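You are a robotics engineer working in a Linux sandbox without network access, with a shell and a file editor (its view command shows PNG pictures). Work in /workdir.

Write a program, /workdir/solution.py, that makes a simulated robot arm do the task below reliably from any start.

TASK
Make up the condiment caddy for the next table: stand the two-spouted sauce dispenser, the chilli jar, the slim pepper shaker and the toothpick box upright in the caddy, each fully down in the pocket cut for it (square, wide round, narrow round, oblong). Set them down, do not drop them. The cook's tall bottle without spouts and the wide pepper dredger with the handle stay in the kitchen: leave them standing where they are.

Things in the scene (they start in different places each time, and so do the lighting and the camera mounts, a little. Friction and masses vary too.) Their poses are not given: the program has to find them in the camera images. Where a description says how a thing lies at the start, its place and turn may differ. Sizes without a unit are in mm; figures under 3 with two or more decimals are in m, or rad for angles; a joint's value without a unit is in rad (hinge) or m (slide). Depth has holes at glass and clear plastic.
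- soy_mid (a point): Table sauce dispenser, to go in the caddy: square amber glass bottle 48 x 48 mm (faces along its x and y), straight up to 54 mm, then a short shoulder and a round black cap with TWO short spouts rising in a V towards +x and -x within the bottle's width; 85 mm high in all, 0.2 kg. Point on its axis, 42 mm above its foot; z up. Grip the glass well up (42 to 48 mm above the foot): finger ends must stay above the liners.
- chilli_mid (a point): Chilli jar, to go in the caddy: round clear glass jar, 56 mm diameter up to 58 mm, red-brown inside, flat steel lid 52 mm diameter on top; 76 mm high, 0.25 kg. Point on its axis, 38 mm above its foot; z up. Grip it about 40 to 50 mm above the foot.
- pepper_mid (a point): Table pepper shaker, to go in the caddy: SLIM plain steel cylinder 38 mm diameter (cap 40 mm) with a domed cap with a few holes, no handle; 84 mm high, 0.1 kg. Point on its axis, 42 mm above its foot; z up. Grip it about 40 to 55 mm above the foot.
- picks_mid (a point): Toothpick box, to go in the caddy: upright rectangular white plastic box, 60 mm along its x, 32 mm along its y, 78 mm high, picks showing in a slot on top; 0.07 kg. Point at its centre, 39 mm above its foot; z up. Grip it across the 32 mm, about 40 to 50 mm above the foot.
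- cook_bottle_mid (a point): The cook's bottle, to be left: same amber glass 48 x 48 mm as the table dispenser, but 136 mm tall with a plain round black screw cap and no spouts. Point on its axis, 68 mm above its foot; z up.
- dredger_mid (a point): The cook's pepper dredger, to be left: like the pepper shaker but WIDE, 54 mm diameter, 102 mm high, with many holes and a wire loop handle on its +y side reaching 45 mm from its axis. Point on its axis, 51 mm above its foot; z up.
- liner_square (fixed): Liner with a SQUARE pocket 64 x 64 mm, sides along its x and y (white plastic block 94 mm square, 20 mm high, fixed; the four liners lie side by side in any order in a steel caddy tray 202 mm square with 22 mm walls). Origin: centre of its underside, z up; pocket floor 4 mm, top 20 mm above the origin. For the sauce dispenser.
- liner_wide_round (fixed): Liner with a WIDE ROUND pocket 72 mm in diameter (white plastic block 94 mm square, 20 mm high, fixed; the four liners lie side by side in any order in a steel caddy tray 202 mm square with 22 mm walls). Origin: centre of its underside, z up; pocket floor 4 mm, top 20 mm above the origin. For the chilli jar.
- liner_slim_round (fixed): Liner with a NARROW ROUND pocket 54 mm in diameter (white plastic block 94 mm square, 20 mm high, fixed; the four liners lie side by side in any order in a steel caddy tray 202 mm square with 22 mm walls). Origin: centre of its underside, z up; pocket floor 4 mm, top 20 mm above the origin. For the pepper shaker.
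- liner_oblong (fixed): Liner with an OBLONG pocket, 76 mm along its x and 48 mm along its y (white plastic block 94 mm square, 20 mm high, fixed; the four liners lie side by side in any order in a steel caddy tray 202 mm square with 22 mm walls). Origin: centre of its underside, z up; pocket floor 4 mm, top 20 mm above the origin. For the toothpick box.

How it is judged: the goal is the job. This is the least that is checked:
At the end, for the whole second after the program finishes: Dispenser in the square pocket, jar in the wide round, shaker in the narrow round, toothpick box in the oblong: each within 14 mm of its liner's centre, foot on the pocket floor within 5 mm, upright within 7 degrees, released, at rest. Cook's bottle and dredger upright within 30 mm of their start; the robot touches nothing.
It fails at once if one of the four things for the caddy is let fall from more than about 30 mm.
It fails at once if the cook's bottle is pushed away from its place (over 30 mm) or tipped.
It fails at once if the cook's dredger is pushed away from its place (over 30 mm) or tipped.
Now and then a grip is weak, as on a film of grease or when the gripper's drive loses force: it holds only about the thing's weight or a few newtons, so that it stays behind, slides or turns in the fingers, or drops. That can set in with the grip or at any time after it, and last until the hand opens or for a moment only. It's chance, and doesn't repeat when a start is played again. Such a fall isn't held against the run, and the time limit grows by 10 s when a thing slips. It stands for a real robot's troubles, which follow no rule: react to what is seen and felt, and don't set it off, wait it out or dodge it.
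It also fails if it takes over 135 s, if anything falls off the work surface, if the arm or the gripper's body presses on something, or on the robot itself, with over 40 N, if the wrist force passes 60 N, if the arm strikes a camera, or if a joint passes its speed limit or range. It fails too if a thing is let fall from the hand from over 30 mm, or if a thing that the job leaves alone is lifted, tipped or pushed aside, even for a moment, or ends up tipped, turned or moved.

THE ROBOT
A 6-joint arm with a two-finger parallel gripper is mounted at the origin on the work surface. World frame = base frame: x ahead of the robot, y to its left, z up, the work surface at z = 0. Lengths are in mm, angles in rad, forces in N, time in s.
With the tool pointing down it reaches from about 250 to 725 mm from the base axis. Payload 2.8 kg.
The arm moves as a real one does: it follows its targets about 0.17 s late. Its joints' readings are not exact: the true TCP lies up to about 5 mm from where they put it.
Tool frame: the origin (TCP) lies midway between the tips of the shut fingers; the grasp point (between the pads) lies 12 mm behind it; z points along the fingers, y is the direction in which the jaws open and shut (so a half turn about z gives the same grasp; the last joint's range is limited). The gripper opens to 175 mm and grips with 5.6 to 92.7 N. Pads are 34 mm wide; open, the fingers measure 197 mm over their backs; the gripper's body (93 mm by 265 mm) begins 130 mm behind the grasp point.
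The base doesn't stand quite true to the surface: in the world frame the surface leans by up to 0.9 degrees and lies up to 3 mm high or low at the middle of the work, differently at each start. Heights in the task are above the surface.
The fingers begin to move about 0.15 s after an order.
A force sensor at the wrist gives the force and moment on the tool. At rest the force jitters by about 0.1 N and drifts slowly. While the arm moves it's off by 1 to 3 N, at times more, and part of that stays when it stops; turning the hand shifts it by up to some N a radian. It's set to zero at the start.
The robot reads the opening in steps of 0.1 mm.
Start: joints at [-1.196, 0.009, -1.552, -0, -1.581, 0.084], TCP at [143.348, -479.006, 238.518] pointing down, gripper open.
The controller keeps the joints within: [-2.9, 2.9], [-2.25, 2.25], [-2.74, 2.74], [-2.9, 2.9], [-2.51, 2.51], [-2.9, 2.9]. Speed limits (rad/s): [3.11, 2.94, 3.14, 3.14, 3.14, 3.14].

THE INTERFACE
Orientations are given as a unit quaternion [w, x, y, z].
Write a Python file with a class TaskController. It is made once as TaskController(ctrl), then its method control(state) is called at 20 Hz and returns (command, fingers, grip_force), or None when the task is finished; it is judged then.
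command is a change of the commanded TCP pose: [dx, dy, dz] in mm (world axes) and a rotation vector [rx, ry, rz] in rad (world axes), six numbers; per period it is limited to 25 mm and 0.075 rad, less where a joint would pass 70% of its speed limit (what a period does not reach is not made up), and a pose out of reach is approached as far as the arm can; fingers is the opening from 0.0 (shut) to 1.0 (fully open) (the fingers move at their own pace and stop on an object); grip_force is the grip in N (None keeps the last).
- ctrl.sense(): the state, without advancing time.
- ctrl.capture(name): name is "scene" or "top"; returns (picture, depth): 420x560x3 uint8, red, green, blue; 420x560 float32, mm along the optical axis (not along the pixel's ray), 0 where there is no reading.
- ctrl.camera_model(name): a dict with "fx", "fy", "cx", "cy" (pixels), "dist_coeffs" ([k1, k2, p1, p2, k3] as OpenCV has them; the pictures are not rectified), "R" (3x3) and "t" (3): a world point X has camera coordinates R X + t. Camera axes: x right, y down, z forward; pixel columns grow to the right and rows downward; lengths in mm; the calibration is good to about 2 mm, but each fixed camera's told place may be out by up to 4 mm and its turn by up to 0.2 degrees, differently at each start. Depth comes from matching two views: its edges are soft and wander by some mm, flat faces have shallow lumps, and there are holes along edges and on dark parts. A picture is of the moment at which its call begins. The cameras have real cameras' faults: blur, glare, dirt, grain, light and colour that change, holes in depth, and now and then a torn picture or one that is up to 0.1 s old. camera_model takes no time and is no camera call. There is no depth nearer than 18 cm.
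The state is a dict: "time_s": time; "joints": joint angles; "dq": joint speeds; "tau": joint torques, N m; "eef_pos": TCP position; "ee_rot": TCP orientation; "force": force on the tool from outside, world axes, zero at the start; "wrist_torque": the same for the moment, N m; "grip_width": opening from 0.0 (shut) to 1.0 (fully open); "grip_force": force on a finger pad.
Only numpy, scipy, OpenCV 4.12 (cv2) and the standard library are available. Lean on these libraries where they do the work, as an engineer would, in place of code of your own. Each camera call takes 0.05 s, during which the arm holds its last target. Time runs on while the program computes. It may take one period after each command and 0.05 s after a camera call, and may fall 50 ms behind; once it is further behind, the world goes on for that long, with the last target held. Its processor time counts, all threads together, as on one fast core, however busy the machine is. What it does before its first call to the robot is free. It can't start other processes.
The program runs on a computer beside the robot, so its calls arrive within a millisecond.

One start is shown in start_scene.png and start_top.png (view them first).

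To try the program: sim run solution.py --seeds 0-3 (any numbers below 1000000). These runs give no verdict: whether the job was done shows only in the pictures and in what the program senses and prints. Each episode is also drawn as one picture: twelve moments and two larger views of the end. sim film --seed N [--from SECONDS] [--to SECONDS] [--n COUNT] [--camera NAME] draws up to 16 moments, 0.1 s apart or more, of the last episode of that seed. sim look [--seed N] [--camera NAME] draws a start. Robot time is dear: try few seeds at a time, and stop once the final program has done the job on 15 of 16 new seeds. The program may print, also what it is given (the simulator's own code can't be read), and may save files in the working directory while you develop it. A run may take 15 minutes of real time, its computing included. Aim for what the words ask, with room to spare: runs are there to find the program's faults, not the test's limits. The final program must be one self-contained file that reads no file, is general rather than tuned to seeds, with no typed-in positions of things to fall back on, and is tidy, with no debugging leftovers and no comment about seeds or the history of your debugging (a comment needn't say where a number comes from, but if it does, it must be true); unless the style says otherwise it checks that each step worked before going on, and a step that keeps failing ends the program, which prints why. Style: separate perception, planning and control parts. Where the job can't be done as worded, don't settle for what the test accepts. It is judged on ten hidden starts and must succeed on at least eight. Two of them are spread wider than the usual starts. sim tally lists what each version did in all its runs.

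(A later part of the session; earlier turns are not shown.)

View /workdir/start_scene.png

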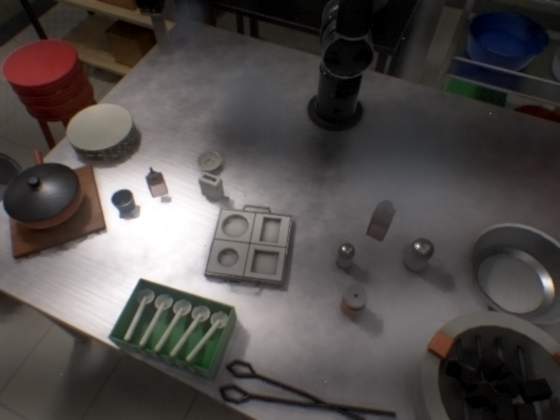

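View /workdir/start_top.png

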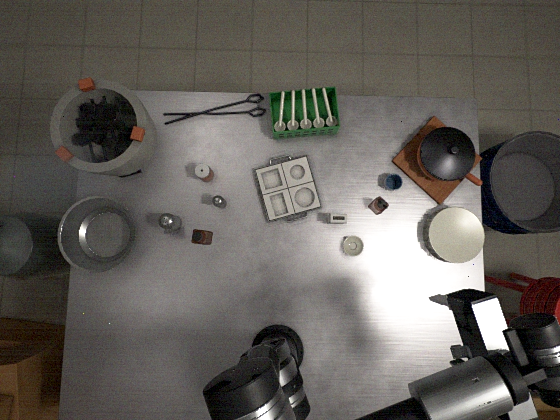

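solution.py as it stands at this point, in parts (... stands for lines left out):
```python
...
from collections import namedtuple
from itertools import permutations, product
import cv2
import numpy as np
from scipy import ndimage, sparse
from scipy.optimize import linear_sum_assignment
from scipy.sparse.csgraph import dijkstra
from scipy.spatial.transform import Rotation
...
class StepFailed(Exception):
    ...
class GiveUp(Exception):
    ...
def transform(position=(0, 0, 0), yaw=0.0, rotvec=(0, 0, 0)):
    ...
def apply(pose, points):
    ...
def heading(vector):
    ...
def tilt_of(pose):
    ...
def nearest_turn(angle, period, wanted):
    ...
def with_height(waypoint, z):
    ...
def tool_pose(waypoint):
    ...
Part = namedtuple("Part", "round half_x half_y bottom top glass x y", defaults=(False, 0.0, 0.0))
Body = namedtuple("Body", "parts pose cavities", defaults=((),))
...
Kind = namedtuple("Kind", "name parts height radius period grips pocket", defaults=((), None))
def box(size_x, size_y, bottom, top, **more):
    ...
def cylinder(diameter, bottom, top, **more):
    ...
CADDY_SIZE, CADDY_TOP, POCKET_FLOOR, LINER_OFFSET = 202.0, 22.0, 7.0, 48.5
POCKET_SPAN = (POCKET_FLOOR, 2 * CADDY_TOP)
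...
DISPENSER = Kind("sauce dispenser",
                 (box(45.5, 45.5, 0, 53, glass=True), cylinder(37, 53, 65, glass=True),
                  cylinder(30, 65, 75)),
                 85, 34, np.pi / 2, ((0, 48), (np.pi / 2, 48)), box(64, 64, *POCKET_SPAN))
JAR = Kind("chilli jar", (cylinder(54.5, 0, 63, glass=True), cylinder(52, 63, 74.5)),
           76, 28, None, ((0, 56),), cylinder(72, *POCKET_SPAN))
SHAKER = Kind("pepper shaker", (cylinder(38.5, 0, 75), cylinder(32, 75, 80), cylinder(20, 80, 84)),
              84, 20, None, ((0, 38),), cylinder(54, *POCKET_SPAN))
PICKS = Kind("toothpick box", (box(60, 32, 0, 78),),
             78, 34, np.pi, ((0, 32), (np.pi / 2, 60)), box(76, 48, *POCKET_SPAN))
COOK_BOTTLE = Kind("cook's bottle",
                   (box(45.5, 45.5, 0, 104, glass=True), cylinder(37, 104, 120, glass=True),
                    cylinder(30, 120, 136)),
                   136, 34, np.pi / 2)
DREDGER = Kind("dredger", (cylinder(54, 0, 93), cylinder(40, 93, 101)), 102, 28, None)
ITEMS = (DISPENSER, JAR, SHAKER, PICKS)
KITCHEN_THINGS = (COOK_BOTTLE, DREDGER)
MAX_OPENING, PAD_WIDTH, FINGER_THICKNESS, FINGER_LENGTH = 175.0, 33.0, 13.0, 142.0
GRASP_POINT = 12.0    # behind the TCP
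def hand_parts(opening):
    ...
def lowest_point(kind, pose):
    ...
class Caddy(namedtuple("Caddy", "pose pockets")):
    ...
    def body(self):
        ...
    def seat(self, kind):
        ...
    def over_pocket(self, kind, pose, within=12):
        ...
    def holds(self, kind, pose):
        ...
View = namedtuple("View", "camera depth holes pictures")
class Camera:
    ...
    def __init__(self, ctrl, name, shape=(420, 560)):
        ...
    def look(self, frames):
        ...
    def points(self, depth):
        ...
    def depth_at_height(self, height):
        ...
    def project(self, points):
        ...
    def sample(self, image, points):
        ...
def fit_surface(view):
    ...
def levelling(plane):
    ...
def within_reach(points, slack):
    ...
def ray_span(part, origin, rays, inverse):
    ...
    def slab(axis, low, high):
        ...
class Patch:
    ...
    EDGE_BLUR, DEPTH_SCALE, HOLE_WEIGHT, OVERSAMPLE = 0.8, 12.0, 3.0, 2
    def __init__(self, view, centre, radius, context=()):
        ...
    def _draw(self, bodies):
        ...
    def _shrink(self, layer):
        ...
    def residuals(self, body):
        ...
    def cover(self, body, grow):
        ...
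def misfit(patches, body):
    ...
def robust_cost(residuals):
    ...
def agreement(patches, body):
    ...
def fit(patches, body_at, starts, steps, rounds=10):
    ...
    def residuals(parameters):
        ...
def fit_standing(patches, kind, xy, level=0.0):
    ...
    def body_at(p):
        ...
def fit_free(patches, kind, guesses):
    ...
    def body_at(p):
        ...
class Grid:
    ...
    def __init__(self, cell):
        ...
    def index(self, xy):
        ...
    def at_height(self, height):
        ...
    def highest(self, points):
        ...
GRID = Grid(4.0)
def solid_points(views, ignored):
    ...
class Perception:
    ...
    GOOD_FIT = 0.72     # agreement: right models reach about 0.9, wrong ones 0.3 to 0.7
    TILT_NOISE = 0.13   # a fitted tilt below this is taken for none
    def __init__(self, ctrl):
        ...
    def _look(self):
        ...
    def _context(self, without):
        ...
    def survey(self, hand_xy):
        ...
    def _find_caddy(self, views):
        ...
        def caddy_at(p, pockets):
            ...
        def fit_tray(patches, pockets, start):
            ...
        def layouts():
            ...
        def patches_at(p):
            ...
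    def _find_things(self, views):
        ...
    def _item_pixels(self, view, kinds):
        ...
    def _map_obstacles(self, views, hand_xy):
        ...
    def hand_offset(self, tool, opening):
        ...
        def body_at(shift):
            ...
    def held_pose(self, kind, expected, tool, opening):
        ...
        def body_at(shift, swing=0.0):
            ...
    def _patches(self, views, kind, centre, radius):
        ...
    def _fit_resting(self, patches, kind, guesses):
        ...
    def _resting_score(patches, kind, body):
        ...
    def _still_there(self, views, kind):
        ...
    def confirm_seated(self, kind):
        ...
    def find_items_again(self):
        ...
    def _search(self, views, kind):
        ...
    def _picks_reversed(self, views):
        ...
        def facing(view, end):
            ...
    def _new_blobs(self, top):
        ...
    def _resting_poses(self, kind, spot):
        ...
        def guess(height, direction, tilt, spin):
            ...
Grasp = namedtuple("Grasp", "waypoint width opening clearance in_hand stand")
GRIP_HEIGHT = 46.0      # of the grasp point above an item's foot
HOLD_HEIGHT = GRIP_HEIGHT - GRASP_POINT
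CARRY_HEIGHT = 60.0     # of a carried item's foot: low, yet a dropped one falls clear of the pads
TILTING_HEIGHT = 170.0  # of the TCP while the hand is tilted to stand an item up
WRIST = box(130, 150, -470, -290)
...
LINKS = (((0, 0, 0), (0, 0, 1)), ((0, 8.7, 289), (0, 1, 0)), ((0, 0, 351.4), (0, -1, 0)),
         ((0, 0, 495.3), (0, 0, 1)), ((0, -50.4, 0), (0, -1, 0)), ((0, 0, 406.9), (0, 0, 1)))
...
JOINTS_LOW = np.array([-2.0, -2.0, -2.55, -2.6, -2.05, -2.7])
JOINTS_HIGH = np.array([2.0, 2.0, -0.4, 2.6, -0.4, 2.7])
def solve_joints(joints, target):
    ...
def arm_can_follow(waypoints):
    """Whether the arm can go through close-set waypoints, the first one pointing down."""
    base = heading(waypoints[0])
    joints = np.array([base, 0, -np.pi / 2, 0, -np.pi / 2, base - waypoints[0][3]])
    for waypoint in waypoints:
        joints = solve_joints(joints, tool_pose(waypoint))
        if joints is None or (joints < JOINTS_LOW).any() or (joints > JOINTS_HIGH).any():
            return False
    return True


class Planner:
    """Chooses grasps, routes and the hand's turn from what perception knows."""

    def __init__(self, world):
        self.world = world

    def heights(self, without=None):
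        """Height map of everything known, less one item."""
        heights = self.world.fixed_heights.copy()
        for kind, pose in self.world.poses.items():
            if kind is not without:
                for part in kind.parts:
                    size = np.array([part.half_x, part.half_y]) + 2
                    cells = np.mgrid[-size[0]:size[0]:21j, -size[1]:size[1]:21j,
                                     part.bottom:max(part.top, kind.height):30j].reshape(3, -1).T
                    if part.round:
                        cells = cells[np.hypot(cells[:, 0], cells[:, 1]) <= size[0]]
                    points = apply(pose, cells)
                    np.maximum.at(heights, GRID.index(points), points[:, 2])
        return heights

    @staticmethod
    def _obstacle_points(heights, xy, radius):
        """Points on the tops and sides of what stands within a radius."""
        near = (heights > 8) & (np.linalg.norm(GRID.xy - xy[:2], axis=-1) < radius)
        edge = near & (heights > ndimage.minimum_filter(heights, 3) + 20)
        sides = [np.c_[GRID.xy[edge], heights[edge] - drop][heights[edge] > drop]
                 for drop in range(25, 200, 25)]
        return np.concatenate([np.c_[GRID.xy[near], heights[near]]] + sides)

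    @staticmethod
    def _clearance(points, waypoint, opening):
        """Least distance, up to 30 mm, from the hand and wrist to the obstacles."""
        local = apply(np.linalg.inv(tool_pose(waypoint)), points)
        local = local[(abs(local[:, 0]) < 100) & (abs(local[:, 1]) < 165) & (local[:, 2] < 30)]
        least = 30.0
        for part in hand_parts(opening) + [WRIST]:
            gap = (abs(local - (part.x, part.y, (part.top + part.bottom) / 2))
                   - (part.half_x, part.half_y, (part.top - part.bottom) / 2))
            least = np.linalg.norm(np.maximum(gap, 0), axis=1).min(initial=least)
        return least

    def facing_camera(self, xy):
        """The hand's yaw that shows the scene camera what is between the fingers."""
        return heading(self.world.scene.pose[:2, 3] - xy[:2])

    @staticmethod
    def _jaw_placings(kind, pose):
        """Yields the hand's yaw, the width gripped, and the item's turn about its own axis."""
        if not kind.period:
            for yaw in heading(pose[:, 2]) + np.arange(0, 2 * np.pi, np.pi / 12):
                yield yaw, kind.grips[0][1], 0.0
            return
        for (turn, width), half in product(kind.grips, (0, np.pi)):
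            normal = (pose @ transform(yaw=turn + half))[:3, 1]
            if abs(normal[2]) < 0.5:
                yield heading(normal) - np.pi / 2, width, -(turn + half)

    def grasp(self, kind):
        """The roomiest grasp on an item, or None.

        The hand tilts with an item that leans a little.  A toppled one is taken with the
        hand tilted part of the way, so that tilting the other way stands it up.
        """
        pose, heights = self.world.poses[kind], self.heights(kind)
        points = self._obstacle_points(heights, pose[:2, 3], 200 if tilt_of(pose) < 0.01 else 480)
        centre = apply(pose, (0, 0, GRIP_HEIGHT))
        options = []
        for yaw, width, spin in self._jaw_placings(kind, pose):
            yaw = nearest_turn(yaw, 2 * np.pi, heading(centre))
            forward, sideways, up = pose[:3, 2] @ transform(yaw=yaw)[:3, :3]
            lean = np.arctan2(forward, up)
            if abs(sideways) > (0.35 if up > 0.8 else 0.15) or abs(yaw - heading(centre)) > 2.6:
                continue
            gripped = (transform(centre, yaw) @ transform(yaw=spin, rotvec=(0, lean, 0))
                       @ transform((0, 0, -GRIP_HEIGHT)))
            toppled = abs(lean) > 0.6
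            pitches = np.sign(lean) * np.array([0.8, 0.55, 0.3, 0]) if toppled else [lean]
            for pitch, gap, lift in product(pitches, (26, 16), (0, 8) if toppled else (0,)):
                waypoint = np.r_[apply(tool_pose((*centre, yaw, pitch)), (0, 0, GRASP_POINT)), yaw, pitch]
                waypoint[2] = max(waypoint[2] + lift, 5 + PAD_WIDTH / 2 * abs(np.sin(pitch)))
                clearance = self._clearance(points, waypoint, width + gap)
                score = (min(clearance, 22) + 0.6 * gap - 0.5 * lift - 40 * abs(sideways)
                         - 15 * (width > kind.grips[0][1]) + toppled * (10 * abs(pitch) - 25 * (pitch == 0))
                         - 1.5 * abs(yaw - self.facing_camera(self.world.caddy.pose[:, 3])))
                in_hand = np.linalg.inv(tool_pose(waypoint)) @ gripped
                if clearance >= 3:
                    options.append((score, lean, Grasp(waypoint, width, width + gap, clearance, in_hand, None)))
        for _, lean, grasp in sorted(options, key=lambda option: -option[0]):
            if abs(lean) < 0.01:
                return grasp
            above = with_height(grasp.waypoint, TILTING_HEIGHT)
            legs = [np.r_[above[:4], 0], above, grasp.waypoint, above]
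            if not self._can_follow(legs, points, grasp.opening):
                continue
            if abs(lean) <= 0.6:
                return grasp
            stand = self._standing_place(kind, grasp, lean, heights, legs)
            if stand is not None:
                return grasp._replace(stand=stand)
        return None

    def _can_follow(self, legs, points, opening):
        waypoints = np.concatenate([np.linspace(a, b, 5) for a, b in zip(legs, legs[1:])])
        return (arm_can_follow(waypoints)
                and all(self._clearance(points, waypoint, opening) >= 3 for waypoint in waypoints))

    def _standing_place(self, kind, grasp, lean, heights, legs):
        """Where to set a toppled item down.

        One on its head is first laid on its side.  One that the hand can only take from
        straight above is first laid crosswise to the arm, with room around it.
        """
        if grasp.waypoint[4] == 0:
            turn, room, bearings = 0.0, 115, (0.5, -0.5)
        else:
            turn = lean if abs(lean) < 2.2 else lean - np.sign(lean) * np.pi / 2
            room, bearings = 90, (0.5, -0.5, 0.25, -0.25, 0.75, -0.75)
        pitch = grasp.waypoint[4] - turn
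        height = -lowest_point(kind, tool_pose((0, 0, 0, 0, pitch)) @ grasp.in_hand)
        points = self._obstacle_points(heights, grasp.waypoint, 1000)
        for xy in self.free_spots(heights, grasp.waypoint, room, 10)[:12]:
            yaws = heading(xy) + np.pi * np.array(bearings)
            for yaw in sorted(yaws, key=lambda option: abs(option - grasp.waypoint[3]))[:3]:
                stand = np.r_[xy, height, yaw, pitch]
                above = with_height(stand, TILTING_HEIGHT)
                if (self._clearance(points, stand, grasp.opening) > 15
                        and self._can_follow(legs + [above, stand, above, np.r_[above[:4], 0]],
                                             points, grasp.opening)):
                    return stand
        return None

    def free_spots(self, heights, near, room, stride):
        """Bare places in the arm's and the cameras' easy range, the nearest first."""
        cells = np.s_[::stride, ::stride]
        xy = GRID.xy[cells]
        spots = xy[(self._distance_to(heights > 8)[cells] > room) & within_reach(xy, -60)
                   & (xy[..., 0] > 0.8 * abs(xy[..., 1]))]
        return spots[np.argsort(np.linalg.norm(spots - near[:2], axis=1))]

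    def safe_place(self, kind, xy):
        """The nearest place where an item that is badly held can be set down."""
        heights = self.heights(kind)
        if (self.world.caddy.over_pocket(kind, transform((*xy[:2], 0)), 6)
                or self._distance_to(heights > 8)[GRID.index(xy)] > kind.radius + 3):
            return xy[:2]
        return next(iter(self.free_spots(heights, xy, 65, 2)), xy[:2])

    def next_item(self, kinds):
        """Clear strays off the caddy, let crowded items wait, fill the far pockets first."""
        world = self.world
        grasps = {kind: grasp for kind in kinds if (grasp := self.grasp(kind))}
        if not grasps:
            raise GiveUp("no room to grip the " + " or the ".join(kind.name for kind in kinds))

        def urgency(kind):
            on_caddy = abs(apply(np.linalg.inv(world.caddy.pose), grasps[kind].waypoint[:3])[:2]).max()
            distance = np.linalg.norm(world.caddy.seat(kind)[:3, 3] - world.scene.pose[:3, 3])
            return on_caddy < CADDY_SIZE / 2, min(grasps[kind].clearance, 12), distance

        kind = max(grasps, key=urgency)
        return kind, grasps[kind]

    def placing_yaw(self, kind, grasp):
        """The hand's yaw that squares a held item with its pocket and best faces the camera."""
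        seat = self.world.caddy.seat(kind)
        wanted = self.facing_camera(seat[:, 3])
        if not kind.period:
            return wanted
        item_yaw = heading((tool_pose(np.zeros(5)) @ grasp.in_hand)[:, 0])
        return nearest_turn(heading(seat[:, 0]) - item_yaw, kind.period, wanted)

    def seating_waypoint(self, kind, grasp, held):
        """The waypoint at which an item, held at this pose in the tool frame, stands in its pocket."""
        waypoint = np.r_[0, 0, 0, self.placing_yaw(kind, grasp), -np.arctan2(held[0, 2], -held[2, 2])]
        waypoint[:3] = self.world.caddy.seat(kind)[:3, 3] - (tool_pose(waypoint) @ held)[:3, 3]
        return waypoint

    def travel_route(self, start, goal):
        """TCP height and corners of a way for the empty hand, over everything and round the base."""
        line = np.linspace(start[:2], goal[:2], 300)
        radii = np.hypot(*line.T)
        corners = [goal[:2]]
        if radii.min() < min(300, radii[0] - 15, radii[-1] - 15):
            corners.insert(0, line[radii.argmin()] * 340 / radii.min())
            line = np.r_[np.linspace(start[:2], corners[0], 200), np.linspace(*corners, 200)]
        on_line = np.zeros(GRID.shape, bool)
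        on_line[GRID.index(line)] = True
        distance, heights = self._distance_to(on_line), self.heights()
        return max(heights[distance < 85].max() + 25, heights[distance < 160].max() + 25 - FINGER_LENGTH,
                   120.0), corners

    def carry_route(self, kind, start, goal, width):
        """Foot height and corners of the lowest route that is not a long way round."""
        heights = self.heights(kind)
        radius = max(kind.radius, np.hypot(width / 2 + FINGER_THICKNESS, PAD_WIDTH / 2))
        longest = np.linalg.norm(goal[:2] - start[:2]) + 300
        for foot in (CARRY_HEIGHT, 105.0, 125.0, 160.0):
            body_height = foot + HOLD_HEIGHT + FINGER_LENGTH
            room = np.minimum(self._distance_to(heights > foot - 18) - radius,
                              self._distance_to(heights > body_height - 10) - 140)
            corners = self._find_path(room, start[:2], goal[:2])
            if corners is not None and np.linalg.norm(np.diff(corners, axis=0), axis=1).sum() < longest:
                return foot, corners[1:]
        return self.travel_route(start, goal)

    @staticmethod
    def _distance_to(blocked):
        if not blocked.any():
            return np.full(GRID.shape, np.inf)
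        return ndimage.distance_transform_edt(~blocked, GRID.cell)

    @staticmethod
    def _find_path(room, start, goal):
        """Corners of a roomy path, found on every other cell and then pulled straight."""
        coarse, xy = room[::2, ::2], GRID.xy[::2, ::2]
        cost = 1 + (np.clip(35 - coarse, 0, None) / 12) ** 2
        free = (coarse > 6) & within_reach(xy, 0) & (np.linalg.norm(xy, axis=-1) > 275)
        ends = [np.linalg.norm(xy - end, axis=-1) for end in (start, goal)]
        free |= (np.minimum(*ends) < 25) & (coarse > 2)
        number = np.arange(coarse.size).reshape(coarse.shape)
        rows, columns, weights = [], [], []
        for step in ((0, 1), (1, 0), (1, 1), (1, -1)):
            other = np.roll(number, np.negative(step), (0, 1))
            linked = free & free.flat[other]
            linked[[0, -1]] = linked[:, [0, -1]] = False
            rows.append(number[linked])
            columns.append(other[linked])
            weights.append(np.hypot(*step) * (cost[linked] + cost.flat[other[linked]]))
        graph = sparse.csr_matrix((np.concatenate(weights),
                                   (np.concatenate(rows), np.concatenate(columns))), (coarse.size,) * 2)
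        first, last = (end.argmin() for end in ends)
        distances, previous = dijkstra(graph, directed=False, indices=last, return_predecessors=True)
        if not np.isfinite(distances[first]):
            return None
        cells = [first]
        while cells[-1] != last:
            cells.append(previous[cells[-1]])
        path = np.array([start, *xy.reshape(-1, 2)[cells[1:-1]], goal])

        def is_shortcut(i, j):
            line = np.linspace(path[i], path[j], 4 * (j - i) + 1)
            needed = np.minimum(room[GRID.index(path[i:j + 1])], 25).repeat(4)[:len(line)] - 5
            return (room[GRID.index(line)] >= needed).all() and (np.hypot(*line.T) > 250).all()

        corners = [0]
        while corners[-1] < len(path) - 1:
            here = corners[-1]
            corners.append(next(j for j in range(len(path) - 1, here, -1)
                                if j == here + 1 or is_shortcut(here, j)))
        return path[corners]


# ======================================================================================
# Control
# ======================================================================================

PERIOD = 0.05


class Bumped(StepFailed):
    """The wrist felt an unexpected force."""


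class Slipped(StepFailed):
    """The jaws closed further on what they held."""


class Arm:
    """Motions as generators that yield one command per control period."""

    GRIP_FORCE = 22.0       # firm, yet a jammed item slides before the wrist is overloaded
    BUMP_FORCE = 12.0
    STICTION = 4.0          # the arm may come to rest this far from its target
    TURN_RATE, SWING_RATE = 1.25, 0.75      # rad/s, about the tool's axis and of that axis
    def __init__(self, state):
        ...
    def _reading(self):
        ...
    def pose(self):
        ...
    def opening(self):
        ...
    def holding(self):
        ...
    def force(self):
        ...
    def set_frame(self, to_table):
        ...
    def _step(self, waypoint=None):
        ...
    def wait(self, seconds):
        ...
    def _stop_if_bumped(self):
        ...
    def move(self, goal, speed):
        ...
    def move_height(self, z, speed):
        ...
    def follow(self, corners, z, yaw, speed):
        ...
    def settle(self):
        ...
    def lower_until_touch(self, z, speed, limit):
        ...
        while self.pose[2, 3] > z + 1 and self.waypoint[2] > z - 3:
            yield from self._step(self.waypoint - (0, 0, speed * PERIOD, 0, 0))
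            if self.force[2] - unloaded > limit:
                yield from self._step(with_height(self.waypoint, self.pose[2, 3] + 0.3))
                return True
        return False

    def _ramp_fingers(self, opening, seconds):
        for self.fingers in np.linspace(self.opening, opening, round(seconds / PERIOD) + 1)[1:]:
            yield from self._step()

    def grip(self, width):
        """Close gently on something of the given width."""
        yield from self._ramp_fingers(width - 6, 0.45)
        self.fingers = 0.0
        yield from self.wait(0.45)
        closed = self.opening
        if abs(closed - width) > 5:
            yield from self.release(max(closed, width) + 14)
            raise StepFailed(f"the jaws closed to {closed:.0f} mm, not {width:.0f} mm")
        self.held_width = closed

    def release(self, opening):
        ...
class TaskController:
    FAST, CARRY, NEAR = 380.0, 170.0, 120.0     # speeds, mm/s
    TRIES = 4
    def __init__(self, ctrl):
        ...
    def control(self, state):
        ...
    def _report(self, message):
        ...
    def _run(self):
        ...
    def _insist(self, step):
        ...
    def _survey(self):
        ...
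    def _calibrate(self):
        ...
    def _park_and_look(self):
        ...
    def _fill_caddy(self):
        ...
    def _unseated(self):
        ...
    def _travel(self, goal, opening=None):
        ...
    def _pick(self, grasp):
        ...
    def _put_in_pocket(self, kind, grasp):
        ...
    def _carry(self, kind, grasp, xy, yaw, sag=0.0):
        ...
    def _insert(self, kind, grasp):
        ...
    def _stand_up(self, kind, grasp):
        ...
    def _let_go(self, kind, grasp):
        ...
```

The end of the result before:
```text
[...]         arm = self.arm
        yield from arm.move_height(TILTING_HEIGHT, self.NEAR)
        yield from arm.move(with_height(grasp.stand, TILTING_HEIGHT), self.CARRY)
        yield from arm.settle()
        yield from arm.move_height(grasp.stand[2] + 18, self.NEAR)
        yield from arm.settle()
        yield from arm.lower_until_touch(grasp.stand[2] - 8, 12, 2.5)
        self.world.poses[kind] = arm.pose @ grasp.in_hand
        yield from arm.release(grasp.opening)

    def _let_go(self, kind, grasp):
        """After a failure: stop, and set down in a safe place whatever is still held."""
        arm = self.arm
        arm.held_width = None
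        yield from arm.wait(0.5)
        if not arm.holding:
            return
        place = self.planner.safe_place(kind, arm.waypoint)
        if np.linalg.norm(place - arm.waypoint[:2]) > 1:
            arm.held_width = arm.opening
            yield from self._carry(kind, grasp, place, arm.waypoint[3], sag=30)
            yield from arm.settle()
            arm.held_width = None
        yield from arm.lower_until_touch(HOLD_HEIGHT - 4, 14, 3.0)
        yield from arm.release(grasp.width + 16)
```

```bash
cd /workdir; python3 - <<'E'
s=open('solution.py').read()
def rep(a,b):
    global s
    assert s.count(a)==1,a
    s=s.replace(a,b)
rep('''        """Foot height and corners of the lowest route that is not a long way round."""
        heights = self.heights(kind)
''','''        """Foot height and corners of the lowest route that is not a long way round.

        The first choice passes over nothing but the caddy, so that a drop hits nothing loose.
        """
        heights = self.heights(kind)
        from_caddy = abs(apply(np.linalg.inv(self.world.caddy.pose), GRID.at_height(0))).max(axis=-1)
        heights[(from_caddy < CADDY_SIZE / 2 + 32) & (heights < CADDY_TOP + 12)] = 0
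''')
rep("for foot in (CARRY_HEIGHT, 105.0, 125.0, 160.0):","for foot, passable in ((CARRY_HEIGHT, 12), (CARRY_HEIGHT, 42), (105, 87), (125, 107), (160, 142)):")
rep("heights > foot - 18","heights > passable")
rep('''    def _ramp_fingers(self, opening, seconds):
        for self.fingers in np.linspace(self.opening, opening, round(seconds / PERIOD) + 1)[1:]:
            yield from self._step()

''','')
rep('''        yield from self._ramp_fingers(width - 6, 0.45)
''','''        for opening in np.linspace(self.opening, width - 6, 10)[1:]:
            self.fingers = opening
            yield from self._step()
''')
rep("# the arm may come to rest this far from its target","# friction may leave the arm at rest up to this far from its target")
open('solution.py','w').write(s)
E
cat > faulttail.py <<'E'
_Dev=TaskController
class TaskController(_Dev):
    def __init__(s,c):
        super().__init__(c); n=int(abs(s.models['top']['t'][0]*1000)); s.mode,s.k,s.arg=PLAN[n]; s.k=ITEMS[s.k]; s.cur=None; s.fired=0; s.left=0
    def _unseated(s): 
        u=super()._unseated(); other=ITEMS[(ITEMS.index(s.k)+1)%4]
        return [other] if other in u and not s.fired else [x for x in u if x in (s.k,other)]
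    def _put_in_pocket(s,k,g):
        s.cur=k; yield from super()._put_in_pocket(k,g); s.cur=None
    def _insert(s,k,g):
        if k is s.k and not s.fired and s.mode in ('rim','lean'):
            s.fired=1; f=s.planner.seating_waypoint
            def once(*a):
                s.planner.seating_waypoint=f; w=f(*a); w[:2]+=s.world.caddy.seat(k)[:2,:2]@s.arg; return w
            s.planner.seating_waypoint=once
            if s.mode=='lean':
                w=once(k,g,g.in_hand); yield from s.arm.move(with_height(w,94),100); yield from s.arm.move_height(62,100); yield from s.arm.settle()
                yield from s.arm.lower_until_touch(30,12,2.5); s.world.poses[k]=s.world.caddy.seat(k); return
        yield from super()._insert(k,g)
    def control(s,st):
        r=super().control(st)
        if r and s.mode in('drop','slide') and s.cur is s.k and not s.fired and s.arm.pose[2,3]>85 and np.linalg.norm(s.arm.pose[:2,3]-s.world.caddy.seat(s.k)[:2,3])<s.arg:
            s.fired=1; s.left=4 if s.mode=='drop' else 1; s.w=s.arm.opening; s._report('inject '+s.mode)
        if r and s.left: s.left-=1; r=(r[0],(s.w+(3 if s.mode=='drop' else 1.5))/175,r[2])
        return r
E
(cat solution.py devtail.py; echo "PLAN={13870:('drop',2,110),27489:('slide',3,150),17829:('lean',0,(15,0)),19233:('rim',1,(0,12)),5371:('lean',2,(13,3)),15221:('drop',1,60)}"; cat faulttail.py) > dev.py; sim run dev.py --seeds 0-5 | grep -v drawn
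```

```text
seed 0: ran (42.22 s, 3.47 s of it while the program computed)
  peaks (forces smoothed over 0.04 s; joint_speed as a share of its limit): {'wrist_N': 23.69, 'joint_speed': 0.38}
  printed:
       hand offset [ 3.93 -2.02  5.31] agree 0.89
       next toothpick box [568.64 421.88  34.     0.9    0.  ] clear 30 open 58 
       held [-4.35  1.95 36.47] swing 0.000 agree 0.92 w 32.0
       touch True at 42.6 (limit z 34.5)
       seated [3.6  1.73 0.  ] tilt 0.00 agree 0.95
    [ 25.0 s] toothpick box: in its pocket
       next pepper shaker [562.59 287.98  34.     0.52   0.  ] clear 30 open 64 
    [ 31.2 s] inject drop
       held [ 1.75 -1.22 70.82] swing -0.000 agree 0.96 w 37.7
       touch True at 78.5 (limit z 68.8)
       seated [-1.86  0.92  0.  ] tilt 0.00 agree 0.99
    [ 36.4 s] pepper shaker: in its pocket
       again [('sau', [-198.1, -70.0, -7.0], 0.0), ('chi', [-10.3, -276.6, -7.0], 0.0), ('pep', [-1.1, 1.3, 0.0], 0.0), ('too', [3.5, 1.6, 0.0], 0.0)]
    [ 39.9 s] done: all four items are seen seated in their pockets
    data/run_13870.pkl
seed 1: ran (37.91 s, 1.96 s of it while the program computed)
  peaks (forces smoothed over 0.04 s; joint_speed as a share of its limit): {'wrist_N': 9.36, 'joint_speed': 0.31}
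  printed:
       hand offset [ 5.44 -0.72 -2.39] agree 0.90
       next sauce dispenser [524.13 412.64  34.     0.79   0.  ] clear 30 open 74 
       held [-3.2  -0.07 36.75] swing -0.000 agree 0.85 w 47.9
       touch True at 42.7 (limit z 34.7)
       seated [3.01 0.99 0.  ] tilt 0.00 agree 0.94
    [ 19.7 s] sauce dispenser: in its pocket
       next toothpick box [ 499.46 -165.63   34.     -0.79    0.  ] clear 30 open 58 
    [ 26.4 s] inject slide
       held [-0.19 -1.08 52.41] swing 0.000 agree 0.93 w 32.0
       touch True at 59.0 (limit z 50.4)
       seated [ 1.56 -0.19  0.  ] tilt 0.00 agree 0.93
    [ 32.5 s] toothpick box: in its pocket
       again [('sau', [1.7, 0.5, 0.0], 0.0), ('chi', [-234.9, 334.8, -7.0], 0.0), ('pep', [211.8, 29.1, -7.0], 0.0), ('too', [0.6, -0.6, 0.0], 0.0)]
    [ 35.6 s] done: all four items are seen seated in their pockets
    data/run_27489.pkl
seed 2: ran (58.18 s, 3.42 s of it while the program computed)
  peaks (forces smoothed over 0.04 s; joint_speed as a share of its limit): {'wrist_N': 12.32, 'joint_speed': 0.51}
  printed:
       hand offset [-0.34  1.86  4.78] agree 0.86
       next chilli jar [450.14 207.36  34.     0.79   0.  ] clear 24 open 82 
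       held [-3.72 -0.01 36.75] swing -0.000 agree 0.88 w 55.4
       touch True at 41.7 (limit z 34.7)
       seated [3.1  2.22 0.  ] tilt 0.00 agree 0.95
    [ 20.8 s] chilli jar: in its pocket
       next sauce dispenser [586.06 398.47  34.     0.7    0.  ] clear 30 open 74 
       touch True at 58.6 (limit z 30.0)
    [ 35.6 s] sauce dispenser: it was not seen seated in its pocket
       again [('sau', [14.9, -5.9, 9.5], 0.4), ('chi', [2.1, 1.5, 0.0], 0.0), ('pep', [-62.8, -232.6, -7.0], 0.0), ('too', [209.6, -31.8, -7.0], 0.0)]
       next sauce dispenser [496.84 -62.23  47.83  -0.23  -0.4 ] clear 18 open 74 
       held [-3.66 -1.65 38.29] swing -0.000 agree 0.91 w 48.2
       touch True at 42.0 (limit z 36.3)
       seated [3.05 2.38 0.  ] tilt 0.00 agree 0.97
    [ 53.2 s] sauce dispenser: in its pocket
       again [('sau', [3.1, 2.5, 0.0], 0.0), ('chi', [2.2, 1.7, 0.0], 0.0), ('pep', [-62.9, -232.6, -7.0], 0.0), ('too', [209.6, -32.1, -7.0], 0.0)]
    [ 55.7 s] done: all four items are seen seated in their pockets
    data/run_17829.pkl
seed 3: ran (44.86 s, 3.21 s of it while the program computed)
  peaks (forces smoothed over 0.04 s; joint_speed as a share of its limit): {'wrist_N': 16.77, 'joint_speed': 0.29}
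  printed:
       hand offset [ 1.94 -2.49  3.91] agree 0.86
       next pepper shaker [468.38 426.49  34.     0.52   0.  ] clear 23 open 64 
       held [-0.14 -0.18 34.1 ] swing 0.000 agree 0.92 w 38.1
       touch True at 41.2 (limit z 32.1)
       seated [-1.63  1.19  0.  ] tilt 0.00 agree 0.96
    [ 23.2 s] pepper shaker: in its pocket
       next chilli jar [ 567.03 -335.34   34.      0.52    0.  ] clear 30 open 82 
       held [-0.12 -0.17 35.72] swing -0.000 agree 0.88 w 55.5
       touch True at 58.5 (limit z 49.7)
    [ 33.7 s] chilli jar: stopped 16 mm above the floor
       held [-0.33  0.12 36.61] swing 0.000 agree 0.90 w 55.5
       touch True at 42.8 (limit z 34.6)
       seated [2.53 1.01 0.  ] tilt 0.00 agree 0.98
    [ 40.0 s] chilli jar: in its pocket
       again [('sau', [-5.3, -130.9, -7.0], 0.0), ('chi', [1.7, 1.4, 0.0], 0.0), ('pep', [-1.2, 0.7, 0.0], 0.0), ('too', [-10.3, 252.0, -7.0], 0.0)]
    [ 42.5 s] done: all four items are seen seated in their pockets
    data/run_19233.pkl
seed 4: ran (74.35 s, 3.9 s of it while the program computed)
  peaks (forces smoothed over 0.04 s; joint_speed as a share of its limit): {'wrist_N': 14.08, 'joint_speed': 0.44}
  printed:
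       hand offset [-0.78 -0.85  3.71] agree 0.88
       next toothpick box [ 549.42 -346.56   34.      1.23    0.  ] clear 12 open 58 
       held [-1.06  0.4  34.93] swing -0.000 agree 0.91 w 32.0
       touch True at 41.8 (limit z 32.9)
       seated [ 2.41 -0.43  0.  ] tilt 0.00 agree 0.89
    [ 21.2 s] toothpick box: in its pocket
       next pepper shaker [ 444.4  -278.52   34.      0.79    0.  ] clear 24 open 64 
       touch True at 56.5 (limit z 30.0)
    [ 32.0 s] pepper shaker: it was not seen seated in its pocket
       again [('sau', [87.2, 236.8, -7.0], 0.0), ('chi', [68.6, 481.9, -7.0], 0.0), ('pep', [-3.3, 26.5, 32.5], 1.55), ('too', [3.0, -0.9, 0.0], 0.0)]
       next pepper shaker [ 594.08 -132.09   38.29   -0.1    -0.55] clear 7 open 64 [400.   -10.    39.68  -1.6    1.  ]
       touch True at 42.9 (limit z 31.7)
    [ 50.9 s] pepper shaker: it had toppled
       again [('sau', [87.1, 236.8, -7.0], 0.0), ('chi', [68.8, 482.0, -7.0], 0.0), ('pep', [-238.8, 148.4, -7.0], 0.0), ('too', [3.2, -0.6, 0.0], 0.0)]
       next pepper shaker [398.08 -14.12  34.     0.52   0.  ] clear 30 open 64 
       held [-0.58 -0.11 32.28] swing -0.000 agree 0.92 w 38.0
       touch True at 40.9 (limit z 30.3)
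       seated [-0.44  0.63  0.  ] tilt 0.00 agree 0.96
    [ 69.4 s] pepper shaker: in its pocket
       again [('sau', [87.1, 236.8, -7.0], 0.0), ('chi', [68.4, 481.9, -7.0], 0.0), ('pep', [-0.2, 0.1, 0.0], 0.0), ('too', [3.3, -1.0, 0.0], 0.0)]
    [ 72.0 s] done: all four items are seen seated in their pockets
    data/run_5371.pkl
seed 5: ran (68.57 s, 3.87 s of it while the program computed)
  peaks (forces smoothed over 0.04 s; joint_speed as a share of its limit): {'wrist_N': 9.29, 'joint_speed': 0.36}
  printed:
       hand offset [ 4.1  -3.04  2.01] agree 0.89
       next pepper shaker [ 478.91 -279.26   34.      0.52    0.  ] clear 30 open 64 
       held [ 1.93  0.68 33.01] swing 0.000 agree 0.92 w 38.0
       touch True at 41.8 (limit z 31.0)
       seated [ 0.09 -0.49  0.  ] tilt 0.00 agree 1.00
    [ 19.0 s] pepper shaker: in its pocket
       next chilli jar [536.52 151.28  34.     0.79   0.  ] clear 25 open 82 
    [ 25.2 s] inject drop
    [ 26.1 s] chilli jar: it slipped in the fingers
       again [('sau', [-244.5, 249.3, -7.0], 0.0), ('chi', [3.1, 28.9, 25.0], 1.32), ('pep', [-0.3, -0.6, 0.0], 0.0), ('too', [-243.8, -268.3, -7.0], 0.0)]
       next chilli jar [557.    10.5   43.12   1.51  -0.8 ] clear 7 open 82 [400.    70.    37.58   1.74   0.52]
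       touch True at 39.1 (limit z 29.6)
    [ 44.9 s] chilli jar: it had toppled
       again [('sau', [-244.5, 249.2, -7.0], 0.0), ('chi', [-155.9, 52.2, -7.0], 0.0), ('pep', [-0.2, -0.6, 0.0], 0.0), ('too', [-243.7, -268.1, -7.0], 0.0)]
       next chilli jar [400.36  69.6   34.     0.52   0.  ] clear 30 open 82 
       held [-0.37 -0.16 34.45] swing -0.000 agree 0.87 w 55.5
       touch True at 41.1 (limit z 32.5)
       seated [ 0.58 -0.94  0.  ] tilt 0.00 agree 0.96
    [ 63.5 s] chilli jar: in its pocket
       again [('sau', [-244.5, 249.2, -7.0], 0.0), ('chi', [0.8, -0.7, 0.0], 0.0), ('pep', [-0.2, -0.5, 0.0], 0.0), ('too', [-243.8, -268.5, -7.0], 0.0)]
    [ 66.2 s] done: all four items are seen seated in their pockets
    data/run_15221.pkl
6 run
```

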